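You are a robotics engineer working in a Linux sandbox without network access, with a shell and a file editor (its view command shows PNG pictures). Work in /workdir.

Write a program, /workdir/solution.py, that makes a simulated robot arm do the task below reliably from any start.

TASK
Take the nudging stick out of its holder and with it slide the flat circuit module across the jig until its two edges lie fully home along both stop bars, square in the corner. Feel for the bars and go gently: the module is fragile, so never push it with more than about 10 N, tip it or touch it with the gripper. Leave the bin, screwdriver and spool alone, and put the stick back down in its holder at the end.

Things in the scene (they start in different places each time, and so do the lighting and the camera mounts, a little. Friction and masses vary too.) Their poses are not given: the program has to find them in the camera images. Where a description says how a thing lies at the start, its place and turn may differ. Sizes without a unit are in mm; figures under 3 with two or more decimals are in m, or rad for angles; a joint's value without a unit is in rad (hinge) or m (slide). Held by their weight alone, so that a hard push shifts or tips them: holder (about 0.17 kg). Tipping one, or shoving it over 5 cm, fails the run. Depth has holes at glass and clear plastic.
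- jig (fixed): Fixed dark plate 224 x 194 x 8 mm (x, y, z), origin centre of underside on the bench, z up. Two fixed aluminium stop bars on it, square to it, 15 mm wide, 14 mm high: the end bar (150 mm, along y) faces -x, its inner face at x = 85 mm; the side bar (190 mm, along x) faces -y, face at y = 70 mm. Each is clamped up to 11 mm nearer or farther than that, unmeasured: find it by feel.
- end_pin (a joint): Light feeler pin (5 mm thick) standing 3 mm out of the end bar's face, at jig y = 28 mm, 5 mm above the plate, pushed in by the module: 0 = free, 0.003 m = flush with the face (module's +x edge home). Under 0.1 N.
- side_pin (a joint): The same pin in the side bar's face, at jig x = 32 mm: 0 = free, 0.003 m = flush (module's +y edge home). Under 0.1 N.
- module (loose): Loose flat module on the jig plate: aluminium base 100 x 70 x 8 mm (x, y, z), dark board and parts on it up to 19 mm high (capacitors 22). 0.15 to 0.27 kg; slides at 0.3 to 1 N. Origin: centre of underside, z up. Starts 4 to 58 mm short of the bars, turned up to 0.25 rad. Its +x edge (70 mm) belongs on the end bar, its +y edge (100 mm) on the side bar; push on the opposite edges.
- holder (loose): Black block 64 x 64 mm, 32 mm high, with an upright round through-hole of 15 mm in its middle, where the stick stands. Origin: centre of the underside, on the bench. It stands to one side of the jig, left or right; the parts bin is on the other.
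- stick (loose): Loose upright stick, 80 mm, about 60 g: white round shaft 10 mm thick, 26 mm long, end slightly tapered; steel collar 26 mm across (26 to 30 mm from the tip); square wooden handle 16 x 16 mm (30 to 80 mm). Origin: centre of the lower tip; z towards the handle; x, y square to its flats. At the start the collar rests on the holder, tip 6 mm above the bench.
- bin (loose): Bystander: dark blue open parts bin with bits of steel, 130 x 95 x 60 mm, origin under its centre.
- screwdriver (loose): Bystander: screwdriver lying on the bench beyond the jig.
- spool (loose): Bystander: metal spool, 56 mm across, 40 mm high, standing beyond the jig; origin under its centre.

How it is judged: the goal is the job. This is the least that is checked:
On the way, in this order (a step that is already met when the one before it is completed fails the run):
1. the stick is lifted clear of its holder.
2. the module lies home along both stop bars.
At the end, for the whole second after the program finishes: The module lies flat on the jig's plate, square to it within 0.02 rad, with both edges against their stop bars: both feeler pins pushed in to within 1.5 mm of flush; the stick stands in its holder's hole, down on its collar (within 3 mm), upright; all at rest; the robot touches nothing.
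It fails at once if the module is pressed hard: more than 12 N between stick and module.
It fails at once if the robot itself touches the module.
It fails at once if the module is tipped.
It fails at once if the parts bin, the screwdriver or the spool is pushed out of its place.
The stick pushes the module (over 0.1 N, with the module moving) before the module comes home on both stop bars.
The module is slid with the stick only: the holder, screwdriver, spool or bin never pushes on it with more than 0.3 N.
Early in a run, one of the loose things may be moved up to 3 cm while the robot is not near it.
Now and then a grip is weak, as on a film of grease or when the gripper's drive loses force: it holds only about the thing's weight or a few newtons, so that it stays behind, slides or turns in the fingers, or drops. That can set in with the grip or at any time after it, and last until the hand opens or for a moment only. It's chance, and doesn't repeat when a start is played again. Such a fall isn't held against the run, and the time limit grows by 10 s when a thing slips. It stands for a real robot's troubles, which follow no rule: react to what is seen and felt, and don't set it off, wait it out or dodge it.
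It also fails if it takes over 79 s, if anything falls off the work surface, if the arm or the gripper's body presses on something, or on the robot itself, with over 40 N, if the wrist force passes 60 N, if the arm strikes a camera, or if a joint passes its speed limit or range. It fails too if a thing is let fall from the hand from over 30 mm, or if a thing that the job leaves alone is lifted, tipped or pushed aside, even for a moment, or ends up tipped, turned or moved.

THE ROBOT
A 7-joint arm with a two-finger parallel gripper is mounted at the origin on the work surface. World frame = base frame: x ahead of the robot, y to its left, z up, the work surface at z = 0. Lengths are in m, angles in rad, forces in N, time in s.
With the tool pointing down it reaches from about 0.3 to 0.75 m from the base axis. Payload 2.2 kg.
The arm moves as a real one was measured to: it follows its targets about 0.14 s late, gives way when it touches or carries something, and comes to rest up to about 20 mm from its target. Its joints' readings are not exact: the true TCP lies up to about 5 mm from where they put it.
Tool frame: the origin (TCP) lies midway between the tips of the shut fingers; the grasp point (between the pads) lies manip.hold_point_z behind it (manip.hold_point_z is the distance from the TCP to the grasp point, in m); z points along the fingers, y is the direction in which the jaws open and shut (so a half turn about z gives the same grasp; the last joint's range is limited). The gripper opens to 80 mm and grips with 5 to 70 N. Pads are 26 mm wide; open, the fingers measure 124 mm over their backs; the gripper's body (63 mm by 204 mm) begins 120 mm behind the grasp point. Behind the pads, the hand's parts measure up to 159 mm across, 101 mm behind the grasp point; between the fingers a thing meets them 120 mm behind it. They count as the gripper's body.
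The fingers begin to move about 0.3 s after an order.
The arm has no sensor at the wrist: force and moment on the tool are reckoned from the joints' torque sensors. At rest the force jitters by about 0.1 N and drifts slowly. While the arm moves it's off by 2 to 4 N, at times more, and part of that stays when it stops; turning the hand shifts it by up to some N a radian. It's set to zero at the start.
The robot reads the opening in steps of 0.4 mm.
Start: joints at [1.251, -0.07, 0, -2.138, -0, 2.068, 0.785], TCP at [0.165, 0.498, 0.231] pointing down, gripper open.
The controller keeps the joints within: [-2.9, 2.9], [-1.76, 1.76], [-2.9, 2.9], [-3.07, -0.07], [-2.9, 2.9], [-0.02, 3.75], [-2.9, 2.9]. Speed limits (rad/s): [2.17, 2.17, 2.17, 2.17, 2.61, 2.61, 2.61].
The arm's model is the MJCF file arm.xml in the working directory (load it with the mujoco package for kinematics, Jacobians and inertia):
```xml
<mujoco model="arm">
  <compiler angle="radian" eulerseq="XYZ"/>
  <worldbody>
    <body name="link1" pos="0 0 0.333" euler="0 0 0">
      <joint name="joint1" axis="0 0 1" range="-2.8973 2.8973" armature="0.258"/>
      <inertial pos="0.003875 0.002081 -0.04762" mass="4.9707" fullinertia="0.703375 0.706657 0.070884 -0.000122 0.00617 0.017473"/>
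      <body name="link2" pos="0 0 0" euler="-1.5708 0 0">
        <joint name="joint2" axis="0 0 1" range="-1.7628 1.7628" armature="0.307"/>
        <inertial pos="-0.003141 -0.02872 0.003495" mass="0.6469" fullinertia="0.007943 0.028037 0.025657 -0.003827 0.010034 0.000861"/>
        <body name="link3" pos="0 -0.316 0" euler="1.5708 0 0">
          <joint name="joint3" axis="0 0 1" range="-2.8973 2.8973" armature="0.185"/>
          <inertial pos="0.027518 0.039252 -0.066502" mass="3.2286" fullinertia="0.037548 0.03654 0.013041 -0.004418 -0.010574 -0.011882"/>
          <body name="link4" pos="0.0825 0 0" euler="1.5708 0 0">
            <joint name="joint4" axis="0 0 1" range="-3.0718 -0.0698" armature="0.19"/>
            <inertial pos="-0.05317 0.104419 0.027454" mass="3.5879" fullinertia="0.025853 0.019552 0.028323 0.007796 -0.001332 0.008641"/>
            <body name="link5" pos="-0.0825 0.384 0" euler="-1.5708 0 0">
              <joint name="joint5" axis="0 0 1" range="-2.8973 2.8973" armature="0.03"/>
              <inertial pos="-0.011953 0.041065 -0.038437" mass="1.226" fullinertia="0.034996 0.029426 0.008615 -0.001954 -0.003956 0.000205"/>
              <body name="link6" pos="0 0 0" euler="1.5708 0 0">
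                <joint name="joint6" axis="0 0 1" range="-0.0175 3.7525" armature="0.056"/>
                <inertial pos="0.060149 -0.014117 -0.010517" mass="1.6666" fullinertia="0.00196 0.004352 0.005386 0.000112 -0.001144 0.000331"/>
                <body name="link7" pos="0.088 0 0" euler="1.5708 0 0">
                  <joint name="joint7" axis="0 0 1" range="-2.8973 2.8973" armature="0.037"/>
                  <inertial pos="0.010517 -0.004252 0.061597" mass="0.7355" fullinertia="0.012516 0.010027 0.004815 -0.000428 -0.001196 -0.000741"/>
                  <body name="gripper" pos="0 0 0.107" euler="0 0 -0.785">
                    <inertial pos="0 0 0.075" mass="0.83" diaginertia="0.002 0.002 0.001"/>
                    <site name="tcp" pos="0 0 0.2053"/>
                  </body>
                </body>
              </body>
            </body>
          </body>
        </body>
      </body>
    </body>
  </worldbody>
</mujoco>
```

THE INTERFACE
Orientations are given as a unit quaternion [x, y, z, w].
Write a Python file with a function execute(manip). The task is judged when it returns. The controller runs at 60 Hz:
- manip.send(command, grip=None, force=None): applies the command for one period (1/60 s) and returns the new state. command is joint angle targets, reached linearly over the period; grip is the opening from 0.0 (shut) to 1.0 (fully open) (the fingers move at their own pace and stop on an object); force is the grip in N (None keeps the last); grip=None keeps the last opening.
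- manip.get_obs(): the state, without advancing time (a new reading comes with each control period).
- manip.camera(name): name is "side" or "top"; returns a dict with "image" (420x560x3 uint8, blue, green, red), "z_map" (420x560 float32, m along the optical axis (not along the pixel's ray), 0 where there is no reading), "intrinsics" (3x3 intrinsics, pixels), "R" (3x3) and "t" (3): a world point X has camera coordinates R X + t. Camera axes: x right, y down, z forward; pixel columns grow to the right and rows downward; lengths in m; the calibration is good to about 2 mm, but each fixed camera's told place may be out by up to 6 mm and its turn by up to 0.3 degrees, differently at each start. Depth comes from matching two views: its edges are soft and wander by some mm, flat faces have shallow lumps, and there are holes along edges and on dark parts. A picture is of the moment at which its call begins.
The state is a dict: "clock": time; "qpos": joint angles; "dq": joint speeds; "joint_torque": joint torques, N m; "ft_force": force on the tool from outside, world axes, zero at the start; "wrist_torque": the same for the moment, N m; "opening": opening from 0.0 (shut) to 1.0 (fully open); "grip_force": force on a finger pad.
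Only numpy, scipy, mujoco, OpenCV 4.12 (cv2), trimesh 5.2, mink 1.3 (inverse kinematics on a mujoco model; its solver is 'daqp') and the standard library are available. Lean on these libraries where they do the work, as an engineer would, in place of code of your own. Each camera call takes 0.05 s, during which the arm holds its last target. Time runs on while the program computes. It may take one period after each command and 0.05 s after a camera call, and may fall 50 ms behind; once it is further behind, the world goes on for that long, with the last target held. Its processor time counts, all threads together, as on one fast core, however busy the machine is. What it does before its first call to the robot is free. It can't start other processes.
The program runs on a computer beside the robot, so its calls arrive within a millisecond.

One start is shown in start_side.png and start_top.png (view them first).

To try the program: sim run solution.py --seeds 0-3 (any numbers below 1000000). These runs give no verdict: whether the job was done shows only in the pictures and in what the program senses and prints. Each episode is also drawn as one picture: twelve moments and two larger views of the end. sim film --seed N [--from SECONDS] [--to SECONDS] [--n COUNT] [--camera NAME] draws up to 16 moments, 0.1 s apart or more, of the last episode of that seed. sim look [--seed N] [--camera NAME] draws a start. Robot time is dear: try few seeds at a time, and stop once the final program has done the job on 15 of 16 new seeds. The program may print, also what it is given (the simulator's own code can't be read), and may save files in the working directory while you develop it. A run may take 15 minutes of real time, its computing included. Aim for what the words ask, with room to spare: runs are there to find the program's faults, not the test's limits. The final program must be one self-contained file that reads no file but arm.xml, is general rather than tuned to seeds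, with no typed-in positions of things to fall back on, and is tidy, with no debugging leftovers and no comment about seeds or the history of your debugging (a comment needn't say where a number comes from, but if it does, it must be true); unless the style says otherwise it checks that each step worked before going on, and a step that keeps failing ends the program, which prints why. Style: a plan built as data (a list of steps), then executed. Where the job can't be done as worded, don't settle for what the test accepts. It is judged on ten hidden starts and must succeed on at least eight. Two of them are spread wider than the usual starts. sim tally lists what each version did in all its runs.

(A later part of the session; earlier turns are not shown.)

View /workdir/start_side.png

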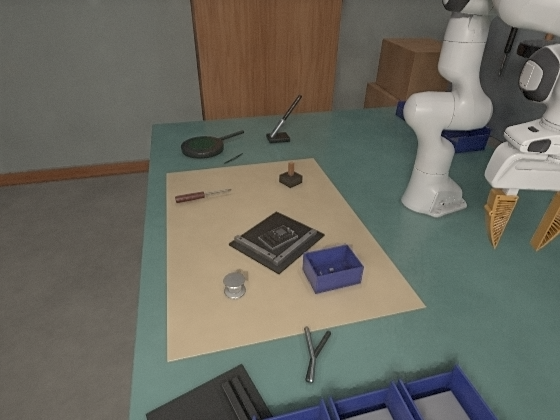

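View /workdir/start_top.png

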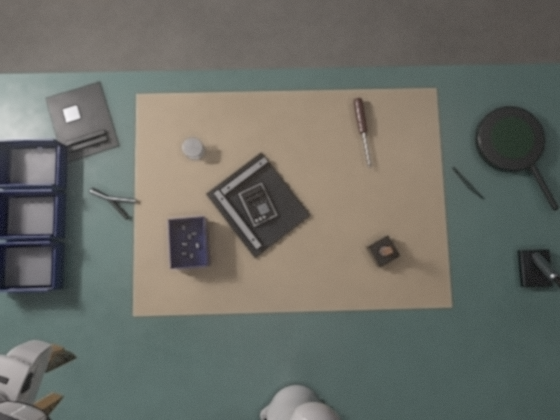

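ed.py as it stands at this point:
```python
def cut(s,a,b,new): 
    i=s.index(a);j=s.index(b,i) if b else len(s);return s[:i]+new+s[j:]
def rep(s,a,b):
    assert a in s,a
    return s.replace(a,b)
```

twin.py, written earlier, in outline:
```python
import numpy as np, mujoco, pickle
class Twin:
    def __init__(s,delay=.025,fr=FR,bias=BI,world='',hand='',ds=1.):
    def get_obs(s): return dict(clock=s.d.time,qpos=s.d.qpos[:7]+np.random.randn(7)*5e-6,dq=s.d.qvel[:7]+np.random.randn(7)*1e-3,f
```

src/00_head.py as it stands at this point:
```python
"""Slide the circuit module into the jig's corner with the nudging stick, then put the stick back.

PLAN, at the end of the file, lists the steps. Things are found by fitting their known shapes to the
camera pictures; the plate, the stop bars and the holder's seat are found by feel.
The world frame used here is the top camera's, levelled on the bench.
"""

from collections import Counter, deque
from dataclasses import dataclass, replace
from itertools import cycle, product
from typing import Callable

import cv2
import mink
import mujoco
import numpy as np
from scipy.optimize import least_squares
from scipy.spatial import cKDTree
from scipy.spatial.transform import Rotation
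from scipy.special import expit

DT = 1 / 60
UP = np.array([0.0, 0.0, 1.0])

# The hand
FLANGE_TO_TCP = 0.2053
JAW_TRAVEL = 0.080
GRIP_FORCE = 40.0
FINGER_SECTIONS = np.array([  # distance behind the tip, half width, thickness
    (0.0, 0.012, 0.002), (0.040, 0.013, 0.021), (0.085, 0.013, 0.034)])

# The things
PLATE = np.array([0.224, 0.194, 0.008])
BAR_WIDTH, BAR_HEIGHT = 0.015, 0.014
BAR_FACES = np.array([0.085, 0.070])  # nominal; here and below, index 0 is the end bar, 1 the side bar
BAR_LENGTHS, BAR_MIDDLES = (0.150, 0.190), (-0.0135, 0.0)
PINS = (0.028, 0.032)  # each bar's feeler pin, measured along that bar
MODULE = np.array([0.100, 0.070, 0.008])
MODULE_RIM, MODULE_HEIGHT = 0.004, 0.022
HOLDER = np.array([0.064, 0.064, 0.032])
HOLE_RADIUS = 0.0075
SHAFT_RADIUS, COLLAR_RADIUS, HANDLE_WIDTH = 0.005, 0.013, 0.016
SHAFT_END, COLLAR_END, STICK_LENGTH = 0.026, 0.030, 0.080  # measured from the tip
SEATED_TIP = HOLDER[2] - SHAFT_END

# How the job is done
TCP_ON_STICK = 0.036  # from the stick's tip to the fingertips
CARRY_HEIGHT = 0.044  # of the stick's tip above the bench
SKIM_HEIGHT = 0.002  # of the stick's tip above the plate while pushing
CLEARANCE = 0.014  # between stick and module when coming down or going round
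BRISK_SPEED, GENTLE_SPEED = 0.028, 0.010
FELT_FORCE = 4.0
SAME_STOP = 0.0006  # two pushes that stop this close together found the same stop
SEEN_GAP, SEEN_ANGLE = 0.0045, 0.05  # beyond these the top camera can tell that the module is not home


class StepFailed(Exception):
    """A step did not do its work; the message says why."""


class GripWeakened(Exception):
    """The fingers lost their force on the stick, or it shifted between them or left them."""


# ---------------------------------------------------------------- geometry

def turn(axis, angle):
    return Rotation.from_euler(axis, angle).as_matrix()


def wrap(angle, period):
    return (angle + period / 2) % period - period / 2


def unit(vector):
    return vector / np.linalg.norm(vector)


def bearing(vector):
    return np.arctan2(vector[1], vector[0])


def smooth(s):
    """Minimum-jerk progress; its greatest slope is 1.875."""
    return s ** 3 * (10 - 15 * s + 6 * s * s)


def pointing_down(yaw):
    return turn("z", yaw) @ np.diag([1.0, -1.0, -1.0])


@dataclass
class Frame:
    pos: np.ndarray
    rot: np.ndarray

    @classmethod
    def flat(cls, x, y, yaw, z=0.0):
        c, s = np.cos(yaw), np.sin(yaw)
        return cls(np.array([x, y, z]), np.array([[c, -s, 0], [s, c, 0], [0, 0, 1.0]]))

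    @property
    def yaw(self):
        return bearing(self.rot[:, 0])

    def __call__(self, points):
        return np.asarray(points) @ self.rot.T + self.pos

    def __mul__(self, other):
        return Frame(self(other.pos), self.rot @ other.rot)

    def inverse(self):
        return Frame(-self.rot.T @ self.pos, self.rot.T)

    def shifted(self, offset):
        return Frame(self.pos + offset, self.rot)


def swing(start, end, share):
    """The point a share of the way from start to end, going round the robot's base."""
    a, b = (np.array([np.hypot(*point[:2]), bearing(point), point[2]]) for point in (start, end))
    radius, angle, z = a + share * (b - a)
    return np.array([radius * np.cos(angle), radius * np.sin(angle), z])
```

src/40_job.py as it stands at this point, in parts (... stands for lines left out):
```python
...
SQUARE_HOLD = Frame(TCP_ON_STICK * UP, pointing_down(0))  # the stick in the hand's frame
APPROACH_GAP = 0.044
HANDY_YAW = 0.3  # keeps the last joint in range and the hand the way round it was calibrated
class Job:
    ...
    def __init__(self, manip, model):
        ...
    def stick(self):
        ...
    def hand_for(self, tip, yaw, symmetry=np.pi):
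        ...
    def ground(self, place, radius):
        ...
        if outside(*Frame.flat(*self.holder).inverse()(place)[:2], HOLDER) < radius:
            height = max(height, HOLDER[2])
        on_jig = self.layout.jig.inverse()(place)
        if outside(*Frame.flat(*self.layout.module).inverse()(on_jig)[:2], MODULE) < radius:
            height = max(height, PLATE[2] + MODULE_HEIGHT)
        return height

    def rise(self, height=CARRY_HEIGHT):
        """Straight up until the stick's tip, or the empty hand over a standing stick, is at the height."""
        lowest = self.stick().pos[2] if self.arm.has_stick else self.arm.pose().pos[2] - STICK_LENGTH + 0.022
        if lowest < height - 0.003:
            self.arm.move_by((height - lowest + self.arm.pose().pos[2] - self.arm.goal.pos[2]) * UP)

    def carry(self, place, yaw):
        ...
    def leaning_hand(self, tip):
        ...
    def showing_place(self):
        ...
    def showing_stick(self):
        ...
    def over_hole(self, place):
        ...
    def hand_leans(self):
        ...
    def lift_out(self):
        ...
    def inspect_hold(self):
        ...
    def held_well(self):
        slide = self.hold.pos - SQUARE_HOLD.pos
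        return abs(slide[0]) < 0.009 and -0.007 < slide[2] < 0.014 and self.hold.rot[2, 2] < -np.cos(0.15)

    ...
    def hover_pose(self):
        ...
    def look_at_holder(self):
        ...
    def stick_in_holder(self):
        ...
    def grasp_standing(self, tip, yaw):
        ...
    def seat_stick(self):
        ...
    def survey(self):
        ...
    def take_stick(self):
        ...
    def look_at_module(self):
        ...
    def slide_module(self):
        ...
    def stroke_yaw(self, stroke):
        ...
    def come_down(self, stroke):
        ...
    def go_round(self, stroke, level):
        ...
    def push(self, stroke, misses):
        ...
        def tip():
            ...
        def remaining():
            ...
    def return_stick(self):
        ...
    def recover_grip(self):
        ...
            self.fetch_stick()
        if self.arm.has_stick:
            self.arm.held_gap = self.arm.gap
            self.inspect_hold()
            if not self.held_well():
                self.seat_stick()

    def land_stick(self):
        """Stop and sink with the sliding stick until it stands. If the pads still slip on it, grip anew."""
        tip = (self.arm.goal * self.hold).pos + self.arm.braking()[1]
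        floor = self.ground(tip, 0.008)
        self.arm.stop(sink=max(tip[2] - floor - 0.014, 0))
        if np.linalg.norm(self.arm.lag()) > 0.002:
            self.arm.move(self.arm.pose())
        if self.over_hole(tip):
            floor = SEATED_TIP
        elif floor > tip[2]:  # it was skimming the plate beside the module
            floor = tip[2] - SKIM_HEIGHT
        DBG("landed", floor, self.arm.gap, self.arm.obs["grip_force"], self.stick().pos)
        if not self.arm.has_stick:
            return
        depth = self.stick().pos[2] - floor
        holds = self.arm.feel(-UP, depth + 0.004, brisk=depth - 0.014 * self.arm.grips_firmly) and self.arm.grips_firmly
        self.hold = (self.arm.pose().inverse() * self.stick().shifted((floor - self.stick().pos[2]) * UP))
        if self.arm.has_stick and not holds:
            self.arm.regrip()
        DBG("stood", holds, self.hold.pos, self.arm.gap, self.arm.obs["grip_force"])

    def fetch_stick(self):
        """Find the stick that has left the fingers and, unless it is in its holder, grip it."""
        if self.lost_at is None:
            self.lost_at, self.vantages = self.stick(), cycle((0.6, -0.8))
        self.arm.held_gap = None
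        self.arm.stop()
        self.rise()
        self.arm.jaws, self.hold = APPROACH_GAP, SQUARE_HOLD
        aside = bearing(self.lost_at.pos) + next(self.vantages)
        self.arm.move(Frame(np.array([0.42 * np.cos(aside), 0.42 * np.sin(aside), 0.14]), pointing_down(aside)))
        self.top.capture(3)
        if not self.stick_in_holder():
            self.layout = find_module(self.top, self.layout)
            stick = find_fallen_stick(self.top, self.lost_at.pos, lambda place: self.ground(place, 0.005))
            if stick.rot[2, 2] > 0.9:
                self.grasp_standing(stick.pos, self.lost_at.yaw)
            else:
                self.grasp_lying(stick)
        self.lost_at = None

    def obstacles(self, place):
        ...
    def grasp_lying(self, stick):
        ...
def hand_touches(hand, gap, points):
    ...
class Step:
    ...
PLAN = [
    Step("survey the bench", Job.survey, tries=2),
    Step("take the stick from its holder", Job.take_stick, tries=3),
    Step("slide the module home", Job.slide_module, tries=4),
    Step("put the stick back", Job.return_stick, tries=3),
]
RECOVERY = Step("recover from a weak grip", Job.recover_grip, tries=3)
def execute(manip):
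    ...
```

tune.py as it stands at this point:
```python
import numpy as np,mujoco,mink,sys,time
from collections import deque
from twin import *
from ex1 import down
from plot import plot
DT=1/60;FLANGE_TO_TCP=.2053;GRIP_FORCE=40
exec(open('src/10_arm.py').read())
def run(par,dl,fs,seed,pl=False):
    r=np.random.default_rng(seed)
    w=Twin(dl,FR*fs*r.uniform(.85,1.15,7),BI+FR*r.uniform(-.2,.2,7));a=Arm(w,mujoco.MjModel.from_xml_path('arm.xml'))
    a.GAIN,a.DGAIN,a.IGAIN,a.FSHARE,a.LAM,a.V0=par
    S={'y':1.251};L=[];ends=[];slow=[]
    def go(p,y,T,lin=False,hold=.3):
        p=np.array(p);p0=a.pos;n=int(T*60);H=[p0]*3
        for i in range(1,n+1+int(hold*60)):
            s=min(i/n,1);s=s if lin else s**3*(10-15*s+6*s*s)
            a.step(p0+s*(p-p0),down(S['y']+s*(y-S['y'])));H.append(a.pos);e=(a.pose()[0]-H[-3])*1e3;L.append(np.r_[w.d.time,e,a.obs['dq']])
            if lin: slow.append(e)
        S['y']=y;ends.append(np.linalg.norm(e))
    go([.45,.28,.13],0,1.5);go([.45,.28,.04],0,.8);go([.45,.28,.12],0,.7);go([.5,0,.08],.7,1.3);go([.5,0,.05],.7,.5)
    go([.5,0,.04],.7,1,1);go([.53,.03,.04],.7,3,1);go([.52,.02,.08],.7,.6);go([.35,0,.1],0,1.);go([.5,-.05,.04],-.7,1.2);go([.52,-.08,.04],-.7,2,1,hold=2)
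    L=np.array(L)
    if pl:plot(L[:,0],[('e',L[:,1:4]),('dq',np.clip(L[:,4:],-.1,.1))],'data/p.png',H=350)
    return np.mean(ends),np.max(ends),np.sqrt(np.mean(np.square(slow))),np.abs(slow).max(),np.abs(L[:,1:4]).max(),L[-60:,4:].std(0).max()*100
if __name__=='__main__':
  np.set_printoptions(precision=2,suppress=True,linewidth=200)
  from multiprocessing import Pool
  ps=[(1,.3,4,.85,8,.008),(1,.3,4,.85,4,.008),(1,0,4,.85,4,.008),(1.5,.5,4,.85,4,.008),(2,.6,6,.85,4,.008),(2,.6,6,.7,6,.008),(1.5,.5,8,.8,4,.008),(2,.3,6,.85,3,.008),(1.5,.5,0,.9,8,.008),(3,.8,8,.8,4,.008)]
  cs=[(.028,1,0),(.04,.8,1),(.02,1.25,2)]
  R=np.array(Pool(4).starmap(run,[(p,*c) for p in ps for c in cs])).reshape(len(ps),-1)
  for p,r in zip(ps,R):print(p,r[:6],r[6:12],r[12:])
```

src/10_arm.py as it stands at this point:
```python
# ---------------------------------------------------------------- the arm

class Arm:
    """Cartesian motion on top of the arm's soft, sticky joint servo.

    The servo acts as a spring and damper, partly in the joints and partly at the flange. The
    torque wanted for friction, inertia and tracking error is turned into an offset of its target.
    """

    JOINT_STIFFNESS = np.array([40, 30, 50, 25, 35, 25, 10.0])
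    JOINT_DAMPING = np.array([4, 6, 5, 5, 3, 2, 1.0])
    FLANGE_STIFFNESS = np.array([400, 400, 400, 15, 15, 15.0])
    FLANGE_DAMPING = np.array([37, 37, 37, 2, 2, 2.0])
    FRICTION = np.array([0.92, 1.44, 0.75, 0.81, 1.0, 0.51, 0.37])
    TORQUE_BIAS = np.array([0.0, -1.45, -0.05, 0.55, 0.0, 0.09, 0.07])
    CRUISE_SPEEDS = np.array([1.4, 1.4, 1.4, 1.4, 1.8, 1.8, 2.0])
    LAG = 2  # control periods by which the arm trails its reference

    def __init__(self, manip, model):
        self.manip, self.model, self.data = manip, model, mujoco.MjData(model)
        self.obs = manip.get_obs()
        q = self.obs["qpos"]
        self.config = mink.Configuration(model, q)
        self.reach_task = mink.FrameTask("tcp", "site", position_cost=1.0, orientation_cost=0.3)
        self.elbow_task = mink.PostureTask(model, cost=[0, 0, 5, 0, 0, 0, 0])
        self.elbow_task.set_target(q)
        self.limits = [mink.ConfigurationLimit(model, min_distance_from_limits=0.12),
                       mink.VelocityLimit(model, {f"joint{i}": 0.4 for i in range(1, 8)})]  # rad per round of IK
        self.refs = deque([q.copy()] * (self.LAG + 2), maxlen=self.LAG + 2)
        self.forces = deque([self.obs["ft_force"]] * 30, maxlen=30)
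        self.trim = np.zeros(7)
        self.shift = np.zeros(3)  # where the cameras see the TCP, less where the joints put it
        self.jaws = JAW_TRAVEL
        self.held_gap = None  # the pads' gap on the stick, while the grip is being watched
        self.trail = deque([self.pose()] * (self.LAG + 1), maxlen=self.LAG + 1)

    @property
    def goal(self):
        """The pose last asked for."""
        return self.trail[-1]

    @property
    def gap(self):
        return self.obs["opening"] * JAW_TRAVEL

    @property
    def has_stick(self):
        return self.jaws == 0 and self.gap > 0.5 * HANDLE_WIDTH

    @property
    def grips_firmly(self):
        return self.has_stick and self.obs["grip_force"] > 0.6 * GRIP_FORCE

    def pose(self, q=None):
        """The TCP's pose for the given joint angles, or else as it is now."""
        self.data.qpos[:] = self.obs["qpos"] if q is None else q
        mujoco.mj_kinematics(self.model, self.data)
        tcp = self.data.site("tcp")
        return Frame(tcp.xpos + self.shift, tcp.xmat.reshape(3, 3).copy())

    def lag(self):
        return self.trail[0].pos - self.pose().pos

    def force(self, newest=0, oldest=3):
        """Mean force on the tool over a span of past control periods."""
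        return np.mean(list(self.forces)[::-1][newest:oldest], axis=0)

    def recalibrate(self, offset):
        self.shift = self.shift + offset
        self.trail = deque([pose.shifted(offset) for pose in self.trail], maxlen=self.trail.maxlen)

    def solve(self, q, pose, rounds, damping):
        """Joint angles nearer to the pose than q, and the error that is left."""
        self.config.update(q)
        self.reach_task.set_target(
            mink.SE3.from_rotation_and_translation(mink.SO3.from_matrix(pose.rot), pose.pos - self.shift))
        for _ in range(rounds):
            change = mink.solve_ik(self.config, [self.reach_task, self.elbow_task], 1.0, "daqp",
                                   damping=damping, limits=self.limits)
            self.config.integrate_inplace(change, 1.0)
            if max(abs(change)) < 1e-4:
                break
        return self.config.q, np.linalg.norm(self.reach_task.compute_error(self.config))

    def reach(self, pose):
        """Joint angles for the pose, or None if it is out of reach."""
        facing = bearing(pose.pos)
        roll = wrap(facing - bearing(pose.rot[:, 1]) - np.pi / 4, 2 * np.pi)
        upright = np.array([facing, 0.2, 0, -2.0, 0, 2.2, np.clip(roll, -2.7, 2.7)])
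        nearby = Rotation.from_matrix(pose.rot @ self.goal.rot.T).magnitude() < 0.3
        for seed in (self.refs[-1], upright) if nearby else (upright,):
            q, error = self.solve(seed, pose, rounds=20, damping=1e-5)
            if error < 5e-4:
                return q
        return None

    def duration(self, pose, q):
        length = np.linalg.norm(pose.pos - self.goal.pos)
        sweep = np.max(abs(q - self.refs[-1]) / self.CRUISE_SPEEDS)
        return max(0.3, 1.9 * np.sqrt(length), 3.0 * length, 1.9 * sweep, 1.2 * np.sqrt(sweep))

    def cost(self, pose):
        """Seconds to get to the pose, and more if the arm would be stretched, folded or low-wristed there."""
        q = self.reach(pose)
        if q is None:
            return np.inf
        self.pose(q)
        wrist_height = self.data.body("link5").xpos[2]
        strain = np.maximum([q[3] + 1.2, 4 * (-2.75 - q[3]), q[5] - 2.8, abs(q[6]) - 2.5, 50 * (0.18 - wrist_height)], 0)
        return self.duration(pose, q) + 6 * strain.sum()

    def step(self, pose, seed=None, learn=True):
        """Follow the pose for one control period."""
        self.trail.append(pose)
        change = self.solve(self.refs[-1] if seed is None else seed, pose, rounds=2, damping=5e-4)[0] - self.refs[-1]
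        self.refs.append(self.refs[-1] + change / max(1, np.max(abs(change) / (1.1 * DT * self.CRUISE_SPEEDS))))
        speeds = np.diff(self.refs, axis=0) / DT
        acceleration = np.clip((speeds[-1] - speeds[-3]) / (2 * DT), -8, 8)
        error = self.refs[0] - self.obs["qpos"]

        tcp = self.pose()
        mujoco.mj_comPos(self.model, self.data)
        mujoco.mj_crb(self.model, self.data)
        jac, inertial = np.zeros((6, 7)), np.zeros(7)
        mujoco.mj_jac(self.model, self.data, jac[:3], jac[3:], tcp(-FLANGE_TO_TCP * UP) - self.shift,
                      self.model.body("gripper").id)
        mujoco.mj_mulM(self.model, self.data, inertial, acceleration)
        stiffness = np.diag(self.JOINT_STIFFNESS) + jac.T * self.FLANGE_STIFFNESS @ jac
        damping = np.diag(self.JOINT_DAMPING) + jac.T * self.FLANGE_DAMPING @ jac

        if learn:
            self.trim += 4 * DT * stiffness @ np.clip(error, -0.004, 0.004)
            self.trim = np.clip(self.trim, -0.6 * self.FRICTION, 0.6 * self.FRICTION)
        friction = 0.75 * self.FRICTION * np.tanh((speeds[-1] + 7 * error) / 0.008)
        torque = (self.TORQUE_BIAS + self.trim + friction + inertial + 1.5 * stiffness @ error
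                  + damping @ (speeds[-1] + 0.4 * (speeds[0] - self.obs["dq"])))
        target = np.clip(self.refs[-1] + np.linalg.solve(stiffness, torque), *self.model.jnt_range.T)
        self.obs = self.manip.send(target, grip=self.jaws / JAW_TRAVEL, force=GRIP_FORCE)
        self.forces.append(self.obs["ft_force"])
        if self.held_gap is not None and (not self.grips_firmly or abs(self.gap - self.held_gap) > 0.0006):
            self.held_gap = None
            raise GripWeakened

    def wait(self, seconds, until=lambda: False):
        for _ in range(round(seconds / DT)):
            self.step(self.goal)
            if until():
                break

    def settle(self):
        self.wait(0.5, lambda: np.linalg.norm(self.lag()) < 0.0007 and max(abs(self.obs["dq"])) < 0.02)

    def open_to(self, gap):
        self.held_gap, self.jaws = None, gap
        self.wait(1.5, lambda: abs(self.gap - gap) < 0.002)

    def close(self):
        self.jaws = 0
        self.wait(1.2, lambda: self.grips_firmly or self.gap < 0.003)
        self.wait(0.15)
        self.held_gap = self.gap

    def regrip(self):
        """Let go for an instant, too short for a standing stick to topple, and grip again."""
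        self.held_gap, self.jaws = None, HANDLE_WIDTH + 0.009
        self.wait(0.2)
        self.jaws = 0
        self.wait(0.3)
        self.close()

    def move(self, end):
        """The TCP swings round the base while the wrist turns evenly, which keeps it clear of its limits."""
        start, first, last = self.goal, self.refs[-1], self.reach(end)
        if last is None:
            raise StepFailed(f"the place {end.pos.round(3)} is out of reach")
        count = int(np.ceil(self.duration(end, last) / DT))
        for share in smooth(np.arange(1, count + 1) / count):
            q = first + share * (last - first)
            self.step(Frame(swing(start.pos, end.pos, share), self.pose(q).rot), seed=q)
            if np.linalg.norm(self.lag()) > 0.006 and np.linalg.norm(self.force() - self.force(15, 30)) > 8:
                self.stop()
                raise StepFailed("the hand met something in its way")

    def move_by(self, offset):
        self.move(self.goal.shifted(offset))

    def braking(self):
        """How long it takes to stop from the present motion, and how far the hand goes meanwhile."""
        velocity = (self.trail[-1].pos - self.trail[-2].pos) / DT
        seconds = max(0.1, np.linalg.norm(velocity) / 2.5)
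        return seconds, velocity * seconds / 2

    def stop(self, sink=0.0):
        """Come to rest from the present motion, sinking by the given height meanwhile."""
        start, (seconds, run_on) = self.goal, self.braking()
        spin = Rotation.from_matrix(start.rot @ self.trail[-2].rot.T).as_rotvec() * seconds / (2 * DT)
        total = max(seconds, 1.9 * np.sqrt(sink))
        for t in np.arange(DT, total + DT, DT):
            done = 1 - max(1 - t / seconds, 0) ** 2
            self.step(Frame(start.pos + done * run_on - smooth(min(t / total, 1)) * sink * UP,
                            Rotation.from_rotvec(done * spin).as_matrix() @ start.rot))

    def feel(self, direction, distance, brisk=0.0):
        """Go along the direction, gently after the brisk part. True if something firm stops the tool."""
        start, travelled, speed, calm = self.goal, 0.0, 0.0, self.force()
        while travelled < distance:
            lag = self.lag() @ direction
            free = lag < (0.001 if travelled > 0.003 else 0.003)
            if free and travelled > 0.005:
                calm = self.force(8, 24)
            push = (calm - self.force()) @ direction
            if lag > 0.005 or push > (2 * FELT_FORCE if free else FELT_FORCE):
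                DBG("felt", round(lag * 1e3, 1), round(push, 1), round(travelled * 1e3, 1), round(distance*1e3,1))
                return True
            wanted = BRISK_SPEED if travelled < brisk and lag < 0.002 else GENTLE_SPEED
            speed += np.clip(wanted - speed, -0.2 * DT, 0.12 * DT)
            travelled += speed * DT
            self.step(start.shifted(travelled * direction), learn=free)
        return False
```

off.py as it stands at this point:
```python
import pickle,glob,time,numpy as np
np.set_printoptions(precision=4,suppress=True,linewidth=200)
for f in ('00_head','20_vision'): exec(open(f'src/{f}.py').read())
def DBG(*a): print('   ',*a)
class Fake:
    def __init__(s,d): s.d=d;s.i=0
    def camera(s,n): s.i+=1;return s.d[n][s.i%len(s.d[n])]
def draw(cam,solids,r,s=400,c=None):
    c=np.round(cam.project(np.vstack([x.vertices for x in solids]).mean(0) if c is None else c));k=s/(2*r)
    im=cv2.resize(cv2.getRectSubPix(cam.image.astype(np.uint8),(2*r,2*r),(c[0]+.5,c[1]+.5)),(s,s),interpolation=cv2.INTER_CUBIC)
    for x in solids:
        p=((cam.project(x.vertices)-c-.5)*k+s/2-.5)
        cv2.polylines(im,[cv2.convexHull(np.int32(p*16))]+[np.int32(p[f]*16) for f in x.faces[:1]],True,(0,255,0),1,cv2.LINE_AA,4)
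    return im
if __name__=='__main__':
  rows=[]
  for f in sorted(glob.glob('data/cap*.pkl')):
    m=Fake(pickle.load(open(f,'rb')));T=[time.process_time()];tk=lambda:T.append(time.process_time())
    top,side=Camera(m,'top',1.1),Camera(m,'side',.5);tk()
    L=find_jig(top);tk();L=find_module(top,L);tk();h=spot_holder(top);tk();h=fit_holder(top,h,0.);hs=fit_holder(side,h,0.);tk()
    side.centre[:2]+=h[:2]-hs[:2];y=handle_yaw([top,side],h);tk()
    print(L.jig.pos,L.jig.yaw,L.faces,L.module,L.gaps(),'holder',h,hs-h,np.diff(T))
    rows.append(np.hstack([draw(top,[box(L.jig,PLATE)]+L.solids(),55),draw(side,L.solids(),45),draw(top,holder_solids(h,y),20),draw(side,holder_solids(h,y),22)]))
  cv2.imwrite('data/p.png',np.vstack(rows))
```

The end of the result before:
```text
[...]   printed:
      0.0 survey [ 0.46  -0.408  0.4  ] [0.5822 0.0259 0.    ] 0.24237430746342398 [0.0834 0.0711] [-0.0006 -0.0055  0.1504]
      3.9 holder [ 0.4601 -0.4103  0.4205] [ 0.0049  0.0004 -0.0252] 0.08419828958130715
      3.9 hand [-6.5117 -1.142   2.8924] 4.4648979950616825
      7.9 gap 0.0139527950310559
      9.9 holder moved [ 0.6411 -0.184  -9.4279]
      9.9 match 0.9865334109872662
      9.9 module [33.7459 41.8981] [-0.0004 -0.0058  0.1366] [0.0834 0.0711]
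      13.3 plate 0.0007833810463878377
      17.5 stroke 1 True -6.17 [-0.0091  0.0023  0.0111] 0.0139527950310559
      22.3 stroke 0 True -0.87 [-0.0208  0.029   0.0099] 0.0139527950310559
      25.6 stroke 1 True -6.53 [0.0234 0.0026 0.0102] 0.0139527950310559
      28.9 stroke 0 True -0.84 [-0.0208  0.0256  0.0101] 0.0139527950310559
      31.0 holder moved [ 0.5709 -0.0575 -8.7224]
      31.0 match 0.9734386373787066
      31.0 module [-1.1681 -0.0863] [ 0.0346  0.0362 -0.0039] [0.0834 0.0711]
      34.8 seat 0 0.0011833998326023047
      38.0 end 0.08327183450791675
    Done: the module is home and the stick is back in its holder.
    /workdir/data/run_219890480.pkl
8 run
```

```bash
cd /workdir; python - <<'E'
from ed import *
s=open('src/00_head.py').read()
s=rep(s,"SKIM_HEIGHT = 0.002 ","SKIM_HEIGHT = 0.0025 ");s=rep(s,"= 0.0045, 0.05 ","= 0.006, 0.07 ")
open('src/00_head.py','w').write(s)
s=open('src/40_job.py').read()
s=cut(s,"    def land_stick","    def fetch_stick",'''    def land_stick(self):
        """Stop, sink with the sliding stick until it stands on something, and grip it anew."""
        tip = (self.arm.goal * self.hold).pos + self.arm.braking()[1]
        highest, lowest = min(self.ground(tip, 0.008), tip[2]), self.lowest_ground(tip)
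        self.arm.stop(sink=max(tip[2] - highest - 0.014, 0))
        if np.linalg.norm(self.arm.lag()) > 0.002:
            self.arm.move(self.arm.pose())
        DBG("landed", highest, lowest, self.arm.gap, self.arm.obs["grip_force"], self.stick().pos)
        if self.arm.has_stick:
            height = self.stick().pos[2]
            self.arm.feel(-UP, height - lowest + 0.002, brisk=height - highest - 0.014 * self.arm.grips_firmly)
            # Until it has been looked at, take the stick to have slid down as far as it could.
            self.hold = self.arm.pose().inverse() * self.stick().shifted((lowest - self.stick().pos[2]) * UP)
        if self.arm.has_stick:
            self.arm.regrip()
        DBG("stood", self.hold.pos, self.arm.gap, self.arm.obs["grip_force"])

''')
s=rep(s,"    def rise(self",'''    def lowest_ground(self, place):
        """The least height at which the stick's tip could come to stand near a place."""
        if outside(*Frame.flat(*self.holder).inverse()(place)[:2], HOLDER) < -0.004:
            return SEATED_TIP if np.linalg.norm(place[:2] - self.holder[:2]) < 0.011 else HOLDER[2]
        return PLATE[2] if outside(*self.layout.jig.inverse()(place)[:2], PLATE) < -0.004 else 0.0

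    def rise(self''')
s=rep(s,"-0.007 < slide[2] < 0.014","-0.007 < slide[2] < 0.018")
s=cut(s,"PLAN = [",None,'''PUT_BACK = Step("put the stick back", Job.return_stick, tries=3)
RECOVERY = Step("recover from a weak grip", Job.recover_grip, tries=4)
PLAN = [
    Step("survey the bench", Job.survey, tries=2),
    Step("take the stick from its holder", Job.take_stick, tries=3),
    Step("slide the module home", Job.slide_module, tries=4),
    PUT_BACK,
]


def run(job, plan):
    """Carry out the steps, recovering from weak grips on the way. False if a step keeps failing."""
    steps, failures = deque(plan), Counter()
    while steps:
        step = steps[0]
        try:
            step.action(job)
            steps.popleft()
        except (StepFailed, GripWeakened) as trouble:
            print(f"Trouble with '{step.name}': {trouble}.")
            if isinstance(trouble, GripWeakened) and step is not RECOVERY:
                steps.appendleft(RECOVERY)
                continue
            failures[step] += 1
            if failures[step] == step.tries:
                print(f"Giving up: '{step.name}' failed {step.tries} times.")
                return False
    return True


def execute(manip):
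    job = Job(manip, mujoco.MjModel.from_xml_path("arm.xml"))
    if run(job, PLAN):
        print("Done: the module is home and the stick is back in its holder.")
    elif job.arm.has_stick:
        run(job, [replace(PUT_BACK, tries=1)])
''')
open('src/40_job.py','w').write(s)
s=open('src/10_arm.py').read()
s=rep(s,"raise GripWeakened",'raise GripWeakened("the grip on the stick has weakened or shifted")')
open('src/10_arm.py','w').write(s)
E
cat > pushtest.py <<'E'
import sys,time
for f in ('00_head','10_arm','20_vision','30_push','40_job'): exec(open(f'src/{f}.py').read())
from twin import Twin
np.set_printoptions(precision=1,suppress=True,linewidth=200)
LOG=[]
def DBG(*a):
    if a[0]=='stroke':LOG.append('%d:%.1f'%(a[1],a[3]))
def DEV_PROBE(*a):pass
class W(Twin):
    peak=0;n=np.zeros(3);h=[0,0]
    def send(s,c,grip=None,force=None):
        super().send(c);m,d=s.m,s.d;F=np.zeros(3);Fm=np.zeros(3);f=np.zeros(6)
        for i,k in enumerate(d.contact):
            if s.g in k.geom:
                mujoco.mj_contactForce(m,d,i,f);v=k.frame.reshape(3,3).T@f[:3]*(1 if k.geom[1]==s.g else -1);F+=v
                if s.mg in k.geom:Fm+=v
        s.n=.93*s.n+np.random.randn(3)*.28;s.F=F+s.n;s.h=s.h[-1:]+[np.linalg.norm(Fm)];s.peak=max(s.peak,np.mean(s.h));return s.get_obs()
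def trial(seed):
    LOG.clear();r=np.random.default_rng(seed);np.random.seed(seed)
    jig=Frame.flat(r.uniform(.45,.62),r.uniform(-.12,.12),r.uniform(-.9,.9));faces=BAR_FACES+r.uniform(-.011,.011,2)
    th=r.choice([-.25,.25,r.uniform(-.25,.25),r.uniform(-.25,.25)]);gaps=np.array([r.choice([.004,.058,r.uniform(.004,.058),r.uniform(.004,.058)]) for _ in 'xy'])
    L=Layout(jig,faces,np.array([0,0,th]));sh=np.maximum(gaps,L.shortfall()-L.gaps()+.004);L.module[:2]+=L.shortfall()-sh
    mb,ms,mp=r.uniform(.2,MU),r.uniform(.15,MU),r.uniform(.2,.4);M=jig*Frame.flat(*L.module,.008)
    pin=lambda p,ax,q:f'<body pos="{p}" gravcomp="1"><joint type="slide" axis="{ax}" range="0 .004" stiffness="25" damping=".3" armature=".01"/><geom type="cylinder" size=".0025 .005" zaxis="{ax}" mass=".003" contype="2" conaffinity="0" friction="{mb}"/></body>'
    world=f'''<body pos="{jig.pos[0]} {jig.pos[1]} 0" euler="0 0 {jig.yaw}"><geom type="box" size=".112 .097 .004" pos="0 0 .004" friction="{mp}" priority="2" solref=".006 1"/>
    <geom type="box" size=".0075 .075 .007" pos="{faces[0]+.0075} -.0135 .015" friction="{mb}" priority="2" solref=".006 1"/><geom type="box" size=".095 .0075 .007" pos="0 {faces[1]+.0075} .015" friction="{mb}" priority="2" solref=".006 1"/>
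    {pin(f"{faces[0]+.002} .028 .013","1 0 0",0)}{pin(f".032 {faces[1]+.002} .013","0 1 0",0)}</body>
    <body name="mod" pos="{M.pos[0]} {M.pos[1]} .012" euler="0 0 {M.yaw}"><freejoint/><geom name="mod" type="box" size=".05 .035 .004" mass="{r.uniform(.15,.27)}" conaffinity="3" friction=".1"/></body>'''
    w=W(.028,world=world,hand=f'<geom name="st" type="capsule" size=".005" fromto="0 0 .21 0 0 .2363" mass="0" friction="{ms}" priority="1" solref=".008 1"/>');w.g=w.m.geom('st').id;w.mg=w.m.geom('mod').id
    j=Job.__new__(Job);j.arm=a=Arm(w,mujoco.MjModel.from_xml_path('arm.xml'));a.jaws=0;j.hold=SQUARE_HOLD;j.stops=[];j.holder=np.array([.45,.35,0]);g=np.mgrid[0:1:.05,-.6:.6:.05].reshape(2,-1).T;j.terrain=cKDTree(g),g[:,0]*0
    a.recalibrate(np.r_[r.uniform(-.005,.005,2),0]);bias=r.uniform(-1,1,3)*[.0015,.002,.02];fb=r.uniform(-.002,.002,2)
    def truth():
        b=w.d.body('mod');F=jig.inverse()*Frame(b.xpos,b.xmat.reshape(3,3));return Layout(jig,faces,np.r_[F.pos[:2],F.yaw])
    def look():
        j.layout=Layout(jig,faces+fb,truth().module+bias);j.carry(np.array([.45,.3,0]),0)
    j.look_at_module=look
    import io,contextlib
    with contextlib.redirect_stdout(io.StringIO()) as o: ok=run(j,[PLAN[2]])
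    T=truth();pins=(.003-w.d.qpos[7:9])*1e3;good=ok and pins.max()<.7 and abs(T.module[2])<.01 and w.peak<10
    return good,'%3d %s sh %s th %.2f mu %.2f %.2f -> pins %s th %.3f peak %.1f t %.0f %s %s'%(seed,good,sh*1e3,th,mb,ms,pins,T.module[2],w.peak,w.d.time,' '.join(LOG),o.getvalue().replace('\n',' ')[:120]),w.peak,w.d.time
MU=float(sys.argv[1])
if __name__=='__main__':
    from multiprocessing import Pool
    R=Pool(4).map(trial,range(int(sys.argv[2])))
    print('\n'.join(r[1] for r in R if not r[0] or r[3]>36));print(sum(r[0] for r in R),len(R),np.percentile([r[2] for r in R],[50,90,100]),np.percentile([r[3] for r in R],[50,90,100]))
E
time OMP_NUM_THREADS=1 python pushtest.py 1.0 160
```

```text
  3 False sh [11.1 58. ] th 0.25 mu 0.67 0.78 -> pins [1.5 2.7] th -0.062 peak 7.0 t 40 1:1.5 0:0.7 1:1.8 0:0.7 1:1.1 0:0.5 1:1.0 0:-0.2 1:0.6 Trouble with 'slide the module home': the module is [2.8 5.6] mm from the bars, turned by -0.071 rad. 
  5 False sh [11.1 58. ] th -0.25 mu 0.98 0.91 -> pins [2.2 3. ] th -0.146 peak 7.1 t 69 1:4.6 0:7.5 1:3.1 0:8.1 1:1.2 0:7.9 1:3.1 0:8.1 1:1.1 0:7.9 1:3.1 0:8.0 1:1.1 0:7.8 1:3.0 0:8.0 Trouble with 'slide the module home': the module is [7.5 5.1] mm from the bars, turned by -0.159 rad. Trouble with 'slid
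  9 False sh [27.6 30.2] th 0.21 mu 0.86 0.99 -> pins [0.4 1.1] th 0.020 peak 5.7 t 20 1:8.3 0:1.4 1:5.8 0:0.8 
 10 True sh [55.7 48.6] th 0.25 mu 0.80 0.85 -> pins [0.1 0.2] th -0.002 peak 6.9 t 36 0:0.5 1:12.8 1:11.9 1:8.1 0:-1.0 1:6.3 0:-0.9 Trouble with 'slide the module home': a push ended 13 mm short of where it should. Trouble with 'slide the module home':
 12 False sh [ 8.2 58. ] th -0.13 mu 0.41 0.50 -> pins [1.1 1.6] th -0.032 peak 7.1 t 23 1:5.4 0:-1.0 1:2.8 0:-1.7 1:2.5 
 15 False sh [58.  15.3] th 0.25 mu 0.95 0.17 -> pins [3. 3.] th -0.001 peak 18.7 t 16 0:33.5 1:2.2 Trouble with 'slide the module home': a push ended 34 mm short of where it should. Trouble with 'slide the module home':
 16 False sh [47.3 15.3] th -0.25 mu 0.75 0.96 -> pins [2.5 3. ] th -0.255 peak 14.9 t 26 0:8.0 1:24.2 1:21.1 1:19.5 1:17.9 Trouble with 'slide the module home': a push ended 24 mm short of where it should. Trouble with 'slide the module home':
 17 False sh [43.8  6.8] th -0.06 mu 1.00 0.86 -> pins [1.3 2. ] th -0.043 peak 7.1 t 20 0:1.1 1:6.7 0:1.5 1:6.5 
 19 False sh [20.8 27.6] th 0.25 mu 0.69 0.76 -> pins [2.5 2.9] th 0.083 peak 7.5 t 33 1:7.2 0:5.8 1:5.2 0:5.2 1:4.2 0:4.7 1:3.6 0:4.3 Trouble with 'slide the module home': the module is [3.4 7. ] mm from the bars, turned by 0.095 rad. 
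 22 False sh [34. 58.] th 0.25 mu 0.46 0.33 -> pins [0. 0.] th 0.000 peak 12.8 t 25 1:3.6 0:0.4 1:3.7 0:0.3 Trouble with 'slide the module home': the hand met something in its way. 
 29 False sh [58.  37.4] th -0.25 mu 0.89 0.69 -> pins [1.1 3. ] th -0.374 peak 11.5 t 27 0:0.1 1:34.9 1:25.5 1:13.9 1:13.3 Trouble with 'slide the module home': a push ended 35 mm short of where it should. Trouble with 'slide the module home':
 30 False sh [ 6.8 17.5] th -0.09 mu 0.51 0.56 -> pins [2.4 3. ] th -0.077 peak 7.7 t 70 1:4.8 0:1.5 1:4.4 0:0.5 1:4.0 1:3.7 0:0.1 1:3.8 0:-0.0 1:3.5 0:-0.1 1:3.3 0:-0.4 1:3.1 0:-0.6 1:3.1 0:-0.8 Trouble with 'slide the module home': the module is [0.1 8.1] mm from the bars, turned by -0.098 rad. Trouble with 'slid
 34 True sh [56.1 58. ] th 0.25 mu 0.34 0.89 -> pins [0. 0.] th 0.000 peak 8.4 t 44 0:0.1 1:9.1 0:6.7 1:8.3 0:6.3 1:7.7 0:6.0 1:4.0 0:3.8 1:3.2 0:3.6 Trouble with 'slide the module home': the module is [2.3 6.4] mm from the bars, turned by 0.081 rad. 
 38 False sh [58.  14.5] th -0.23 mu 0.74 0.49 -> pins [1.9 2.6] th -0.062 peak 6.8 t 35 0:7.4 1:4.6 0:5.1 1:4.2 1:3.6 0:4.5 1:3.6 0:4.3 Trouble with 'slide the module home': the module is [1.3 2.4] mm from the bars, turned by -0.071 rad. 
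 41 False sh [22.3 58. ] th 0.01 mu 0.54 0.66 -> pins [1.2 3. ] th 0.065 peak 6.5 t 19 1:3.3 0:8.4 1:2.9 0:7.9 
 44 False sh [58. 58.] th -0.25 mu 0.94 0.76 -> pins [2.6 3. ] th -0.141 peak 7.3 t 76 0:0.2 1:6.7 0:-0.2 1:4.6 0:0.1 1:3.4 0:0.1 1:4.6 0:0.1 1:3.4 0:0.1 1:4.6 0:0.1 1:3.4 0:0.1 1:4.5 0:0.1 Trouble with 'slide the module home': the module is [3.7 8.2] mm from the bars, turned by -0.129 rad. Trouble with 'slid
 47 False sh [13.7 46.8] th 0.25 mu 0.86 0.67 -> pins [0.9 1.8] th -0.029 peak 6.8 t 21 1:-3.8 0:-0.7 1:-4.6 0:-0.8 
 49 False sh [11.1 15.3] th 0.25 mu 0.77 0.94 -> pins [3. 3.] th 0.141 peak 17.7 t 60 1:8.3 0:8.3 1:6.5 0:8.2 1:6.7 1:5.5 0:7.3 1:5.6 0:7.0 1:5.0 0:6.9 1:4.8 0:6.3 1:4.2 0:5.9 Trouble with 'slide the module home': the hand met something in its way. Trouble with 'slide the module home': the modul
 51 False sh [26.8 15.3] th 0.25 mu 0.80 0.49 -> pins [ 3. -0.] th -0.002 peak 16.8 t 9 1:-5.5 Trouble with 'slide the module home': the hand met something in its way. Trouble with 'slide the module home': the hand 
 53 False sh [57.9 15.3] th -0.25 mu 0.70 0.30 -> pins [1.6 3. ] th -0.247 peak 6.3 t 28 0:-0.6 1:14.2 1:10.6 1:10.5 1:10.5 Trouble with 'slide the module home': a push ended 14 mm short of where it should. Trouble with 'slide the module home':
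 59 False sh [54.5 42.1] th -0.25 mu 0.60 0.83 -> pins [1.9 3. ] th -0.392 peak 7.4 t 26 0:0.2 1:26.1 1:25.5 1:14.5 1:14.2 Trouble with 'slide the module home': a push ended 26 mm short of where it should. Trouble with 'slide the module home':
 61 False sh [41.  40.1] th 0.25 mu 0.72 0.35 -> pins [0.4 0.6] th -0.011 peak 5.8 t 19 1:6.2 0:0.0 1:6.8 0:-0.1 
 66 False sh [58.  13.2] th -0.20 mu 0.79 0.35 -> pins [0.8 1. ] th -0.024 peak 5.4 t 19 0:3.0 1:1.7 0:2.7 1:1.2 
 67 False sh [58.  15.3] th -0.25 mu 0.88 0.97 -> pins [2.5 3. ] th -0.273 peak 9.1 t 28 0:6.7 1:25.0 1:22.0 1:19.2 1:17.5 Trouble with 'slide the module home': a push ended 25 mm short of where it should. Trouble with 'slide the module home':
 68 False sh [37.1 15.3] th 0.25 mu 0.64 0.41 -> pins [ 3. -0.] th -0.001 peak 17.7 t 9 1:-2.4 Trouble with 'slide the module home': the hand met something in its way. Trouble with 'slide the module home': the hand 
 69 False sh [58.   5.1] th 0.02 mu 0.78 0.16 -> pins [0.4 0.5] th -0.012 peak 6.0 t 21 0:-1.3 1:1.0 0:-1.4 1:0.4 
 71 False sh [11.1 15.3] th 0.25 mu 0.73 0.92 -> pins [0. 0.] th -0.000 peak 10.3 t 30 1:13.8 1:8.6 0:-0.5 1:5.0 0:-1.9 1:3.5 0:-2.1 Trouble with 'slide the module home': a push ended 14 mm short of where it should. 
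 74 False sh [56.3 55.9] th -0.25 mu 0.98 0.82 -> pins [2.9 3. ] th -0.329 peak 6.2 t 28 0:0.2 1:16.2 1:12.1 1:12.0 1:11.9 Trouble with 'slide the module home': a push ended 16 mm short of where it should. Trouble with 'slide the module home':
 76 False sh [22.9 15.3] th 0.25 mu 0.42 0.42 -> pins [ 3. -0.] th -0.001 peak 16.5 t 9 1:-2.9 Trouble with 'slide the module home': the hand met something in its way. Trouble with 'slide the module home': the hand 
 78 False sh [58.  17.4] th -0.25 mu 0.77 0.89 -> pins [2.6 3. ] th -0.096 peak 7.4 t 65 0:9.4 1:6.0 0:8.8 1:5.8 1:5.0 0:8.5 1:5.5 0:8.4 1:4.7 0:8.3 1:5.2 0:8.2 1:4.5 0:8.0 1:4.8 0:7.9 Trouble with 'slide the module home': the module is [2.4 5.4] mm from the bars, turned by -0.124 rad. Trouble with 'slid
 85 False sh [13.6 31.8] th 0.25 mu 0.98 0.97 -> pins [1.  2.6] th 0.056 peak 7.4 t 39 1:10.7 1:9.9 0:7.0 1:8.1 0:6.5 1:7.4 0:6.0 1:6.7 0:5.6 Trouble with 'slide the module home': a push ended 11 mm short of where it should. Trouble with 'slide the module home':
 86 False sh [11.1 15.3] th -0.25 mu 0.51 0.97 -> pins [3. 3.] th -0.247 peak 6.6 t 46 1:9.1 0:5.7 1:12.7 1:9.1 0:5.8 1:12.6 1:9.0 0:5.7 1:12.4 1:8.9 0:5.7 1:12.3 Trouble with 'slide the module home': a push ended 13 mm short of where it should. Trouble with 'slide the module home':
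 90 False sh [ 7.2 58. ] th 0.10 mu 0.73 0.74 -> pins [0.3 0.7] th 0.015 peak 7.1 t 20 1:-1.2 0:5.0 1:-1.7 0:4.8 
 93 False sh [58. 58.] th -0.25 mu 0.76 0.87 -> pins [1.8 2.7] th -0.059 peak 7.0 t 47 0:0.5 1:3.8 0:7.2 1:2.0 0:6.3 1:0.7 0:5.3 1:0.4 0:5.1 1:0.2 0:4.8 Trouble with 'slide the module home': the module is [2.4 6.6] mm from the bars, turned by -0.059 rad. 
 94 False sh [56.5 58. ] th -0.25 mu 0.31 0.55 -> pins [1.4 3. ] th -0.321 peak 10.0 t 27 0:0.2 1:24.9 1:11.8 1:11.2 1:11.2 Trouble with 'slide the module home': a push ended 25 mm short of where it should. Trouble with 'slide the module home':
100 False sh [14.3 58. ] th 0.15 mu 0.66 0.66 -> pins [0.6 1.1] th -0.018 peak 7.4 t 21 1:-1.0 0:1.1 1:-2.6 0:1.1 
102 False sh [57.6 22.7] th 0.20 mu 0.63 0.94 -> pins [1.6 3. ] th 0.077 peak 6.4 t 77 0:8.5 1:4.2 0:9.1 1:6.2 0:8.1 1:5.4 1:4.7 0:7.4 1:4.1 0:6.7 1:3.3 0:6.2 1:2.2 0:5.7 1:1.8 0:5.4 1:0.9 0:5.0 1:0.2 0:4.5 Trouble with 'slide the module home': the module is [6.  4.9] mm from the bars, turned by 0.166 rad. Trouble with 'slide
103 False sh [41.9 13.2] th -0.20 mu 0.97 0.41 -> pins [0.  0.9] th -0.001 peak 6.6 t 20 1:-1.8 0:7.3 1:-1.3 0:7.5 
114 False sh [52.2 15.3] th 0.25 mu 0.33 0.42 -> pins [3. 3.] th 0.209 peak 6.5 t 57 0:9.3 1:3.4 0:10.7 0:5.9 1:5.7 0:10.5 0:6.0 1:5.5 0:10.2 0:6.0 1:5.2 0:10.2 Trouble with 'slide the module home': a push ended 11 mm short of where it should. Trouble with 'slide the module home':
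117 False sh [58. 21.] th -0.25 mu 0.90 0.92 -> pins [1.8 3. ] th -0.259 peak 8.3 t 29 0:8.6 1:26.2 1:21.9 1:19.3 1:16.4 Trouble with 'slide the module home': a push ended 26 mm short of where it should. Trouble with 'slide the module home':
119 False sh [11.1 15.3] th -0.25 mu 0.74 0.67 -> pins [3. 3.] th -0.234 peak 6.1 t 24 1:6.8 0:13.3 0:12.2 0:12.1 0:12.1 Trouble with 'slide the module home': a push ended 13 mm short of where it should. Trouble with 'slide the module home':
123 False sh [58.  15.3] th 0.25 mu 0.37 0.78 -> pins [3. 3.] th 0.261 peak 6.6 t 28 0:10.1 1:11.8 1:11.6 1:11.3 Trouble with 'slide the module home': a push ended 10 mm short of where it should. Trouble with 'slide the module home':
129 False sh [58.  14.5] th 0.15 mu 0.71 0.94 -> pins [1.  1.9] th 0.033 peak 8.4 t 20 0:8.7 1:3.1 0:5.7 1:2.5 
132 False sh [19.7 15.3] th -0.25 mu 0.99 0.66 -> pins [3. 3.] th -0.101 peak 6.5 t 66 1:4.8 0:4.7 1:1.2 0:4.8 1:0.0 0:4.6 1:0.7 0:4.3 1:-0.2 0:4.2 1:0.3 0:4.0 1:-0.4 0:3.9 1:-0.0 0:3.7 Trouble with 'slide the module home': the module is [4.  6.2] mm from the bars, turned by -0.121 rad. Trouble with 'slid
135 False sh [51.  12.9] th -0.16 mu 0.92 0.34 -> pins [1.6 2.3] th -0.059 peak 6.6 t 38 1:2.9 0:1.3 1:5.8 0:2.2 1:5.7 1:5.5 0:2.1 1:5.5 0:1.9 Trouble with 'slide the module home': the module is [0.5 3.8] mm from the bars, turned by -0.075 rad. 
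141 False sh [58. 58.] th -0.25 mu 0.85 0.67 -> pins [3. 3.] th -0.156 peak 6.3 t 30 0:0.1 1:6.0 0:11.2 0:11.3 0:11.2 0:11.2 Trouble with 'slide the module home': a push ended 11 mm short of where it should. Trouble with 'slide the module home':
142 False sh [58. 58.] th -0.25 mu 0.70 0.78 -> pins [3. 3.] th -0.195 peak 7.4 t 30 0:1.3 1:11.3 1:10.5 1:10.4 1:10.4 Trouble with 'slide the module home': a push ended 11 mm short of where it should. Trouble with 'slide the module home':
143 False sh [11.1 58. ] th 0.25 mu 0.80 0.77 -> pins [1.8 2.4] th -0.058 peak 6.8 t 20 1:2.8 0:3.4 1:2.5 0:3.3 
150 False sh [ 7.7 36.1] th 0.12 mu 0.79 0.47 -> pins [0.6 0.9] th -0.018 peak 5.3 t 19 1:-2.9 0:-1.0 1:-4.0 0:-1.1 
157 False sh [50.5 58. ] th -0.25 mu 0.90 0.88 -> pins [3. 3.] th -0.207 peak 7.1 t 27 0:1.2 1:13.2 1:16.3 1:15.9 1:15.5 Trouble with 'slide the module home': a push ended 13 mm short of where it should. Trouble with 'slide the module home':
112 160 [ 6.8  8.1 18.7] [20.8 33.4 77.3]

real	1m29.029s
user	5m35.556s
sys	0m0.353s
```

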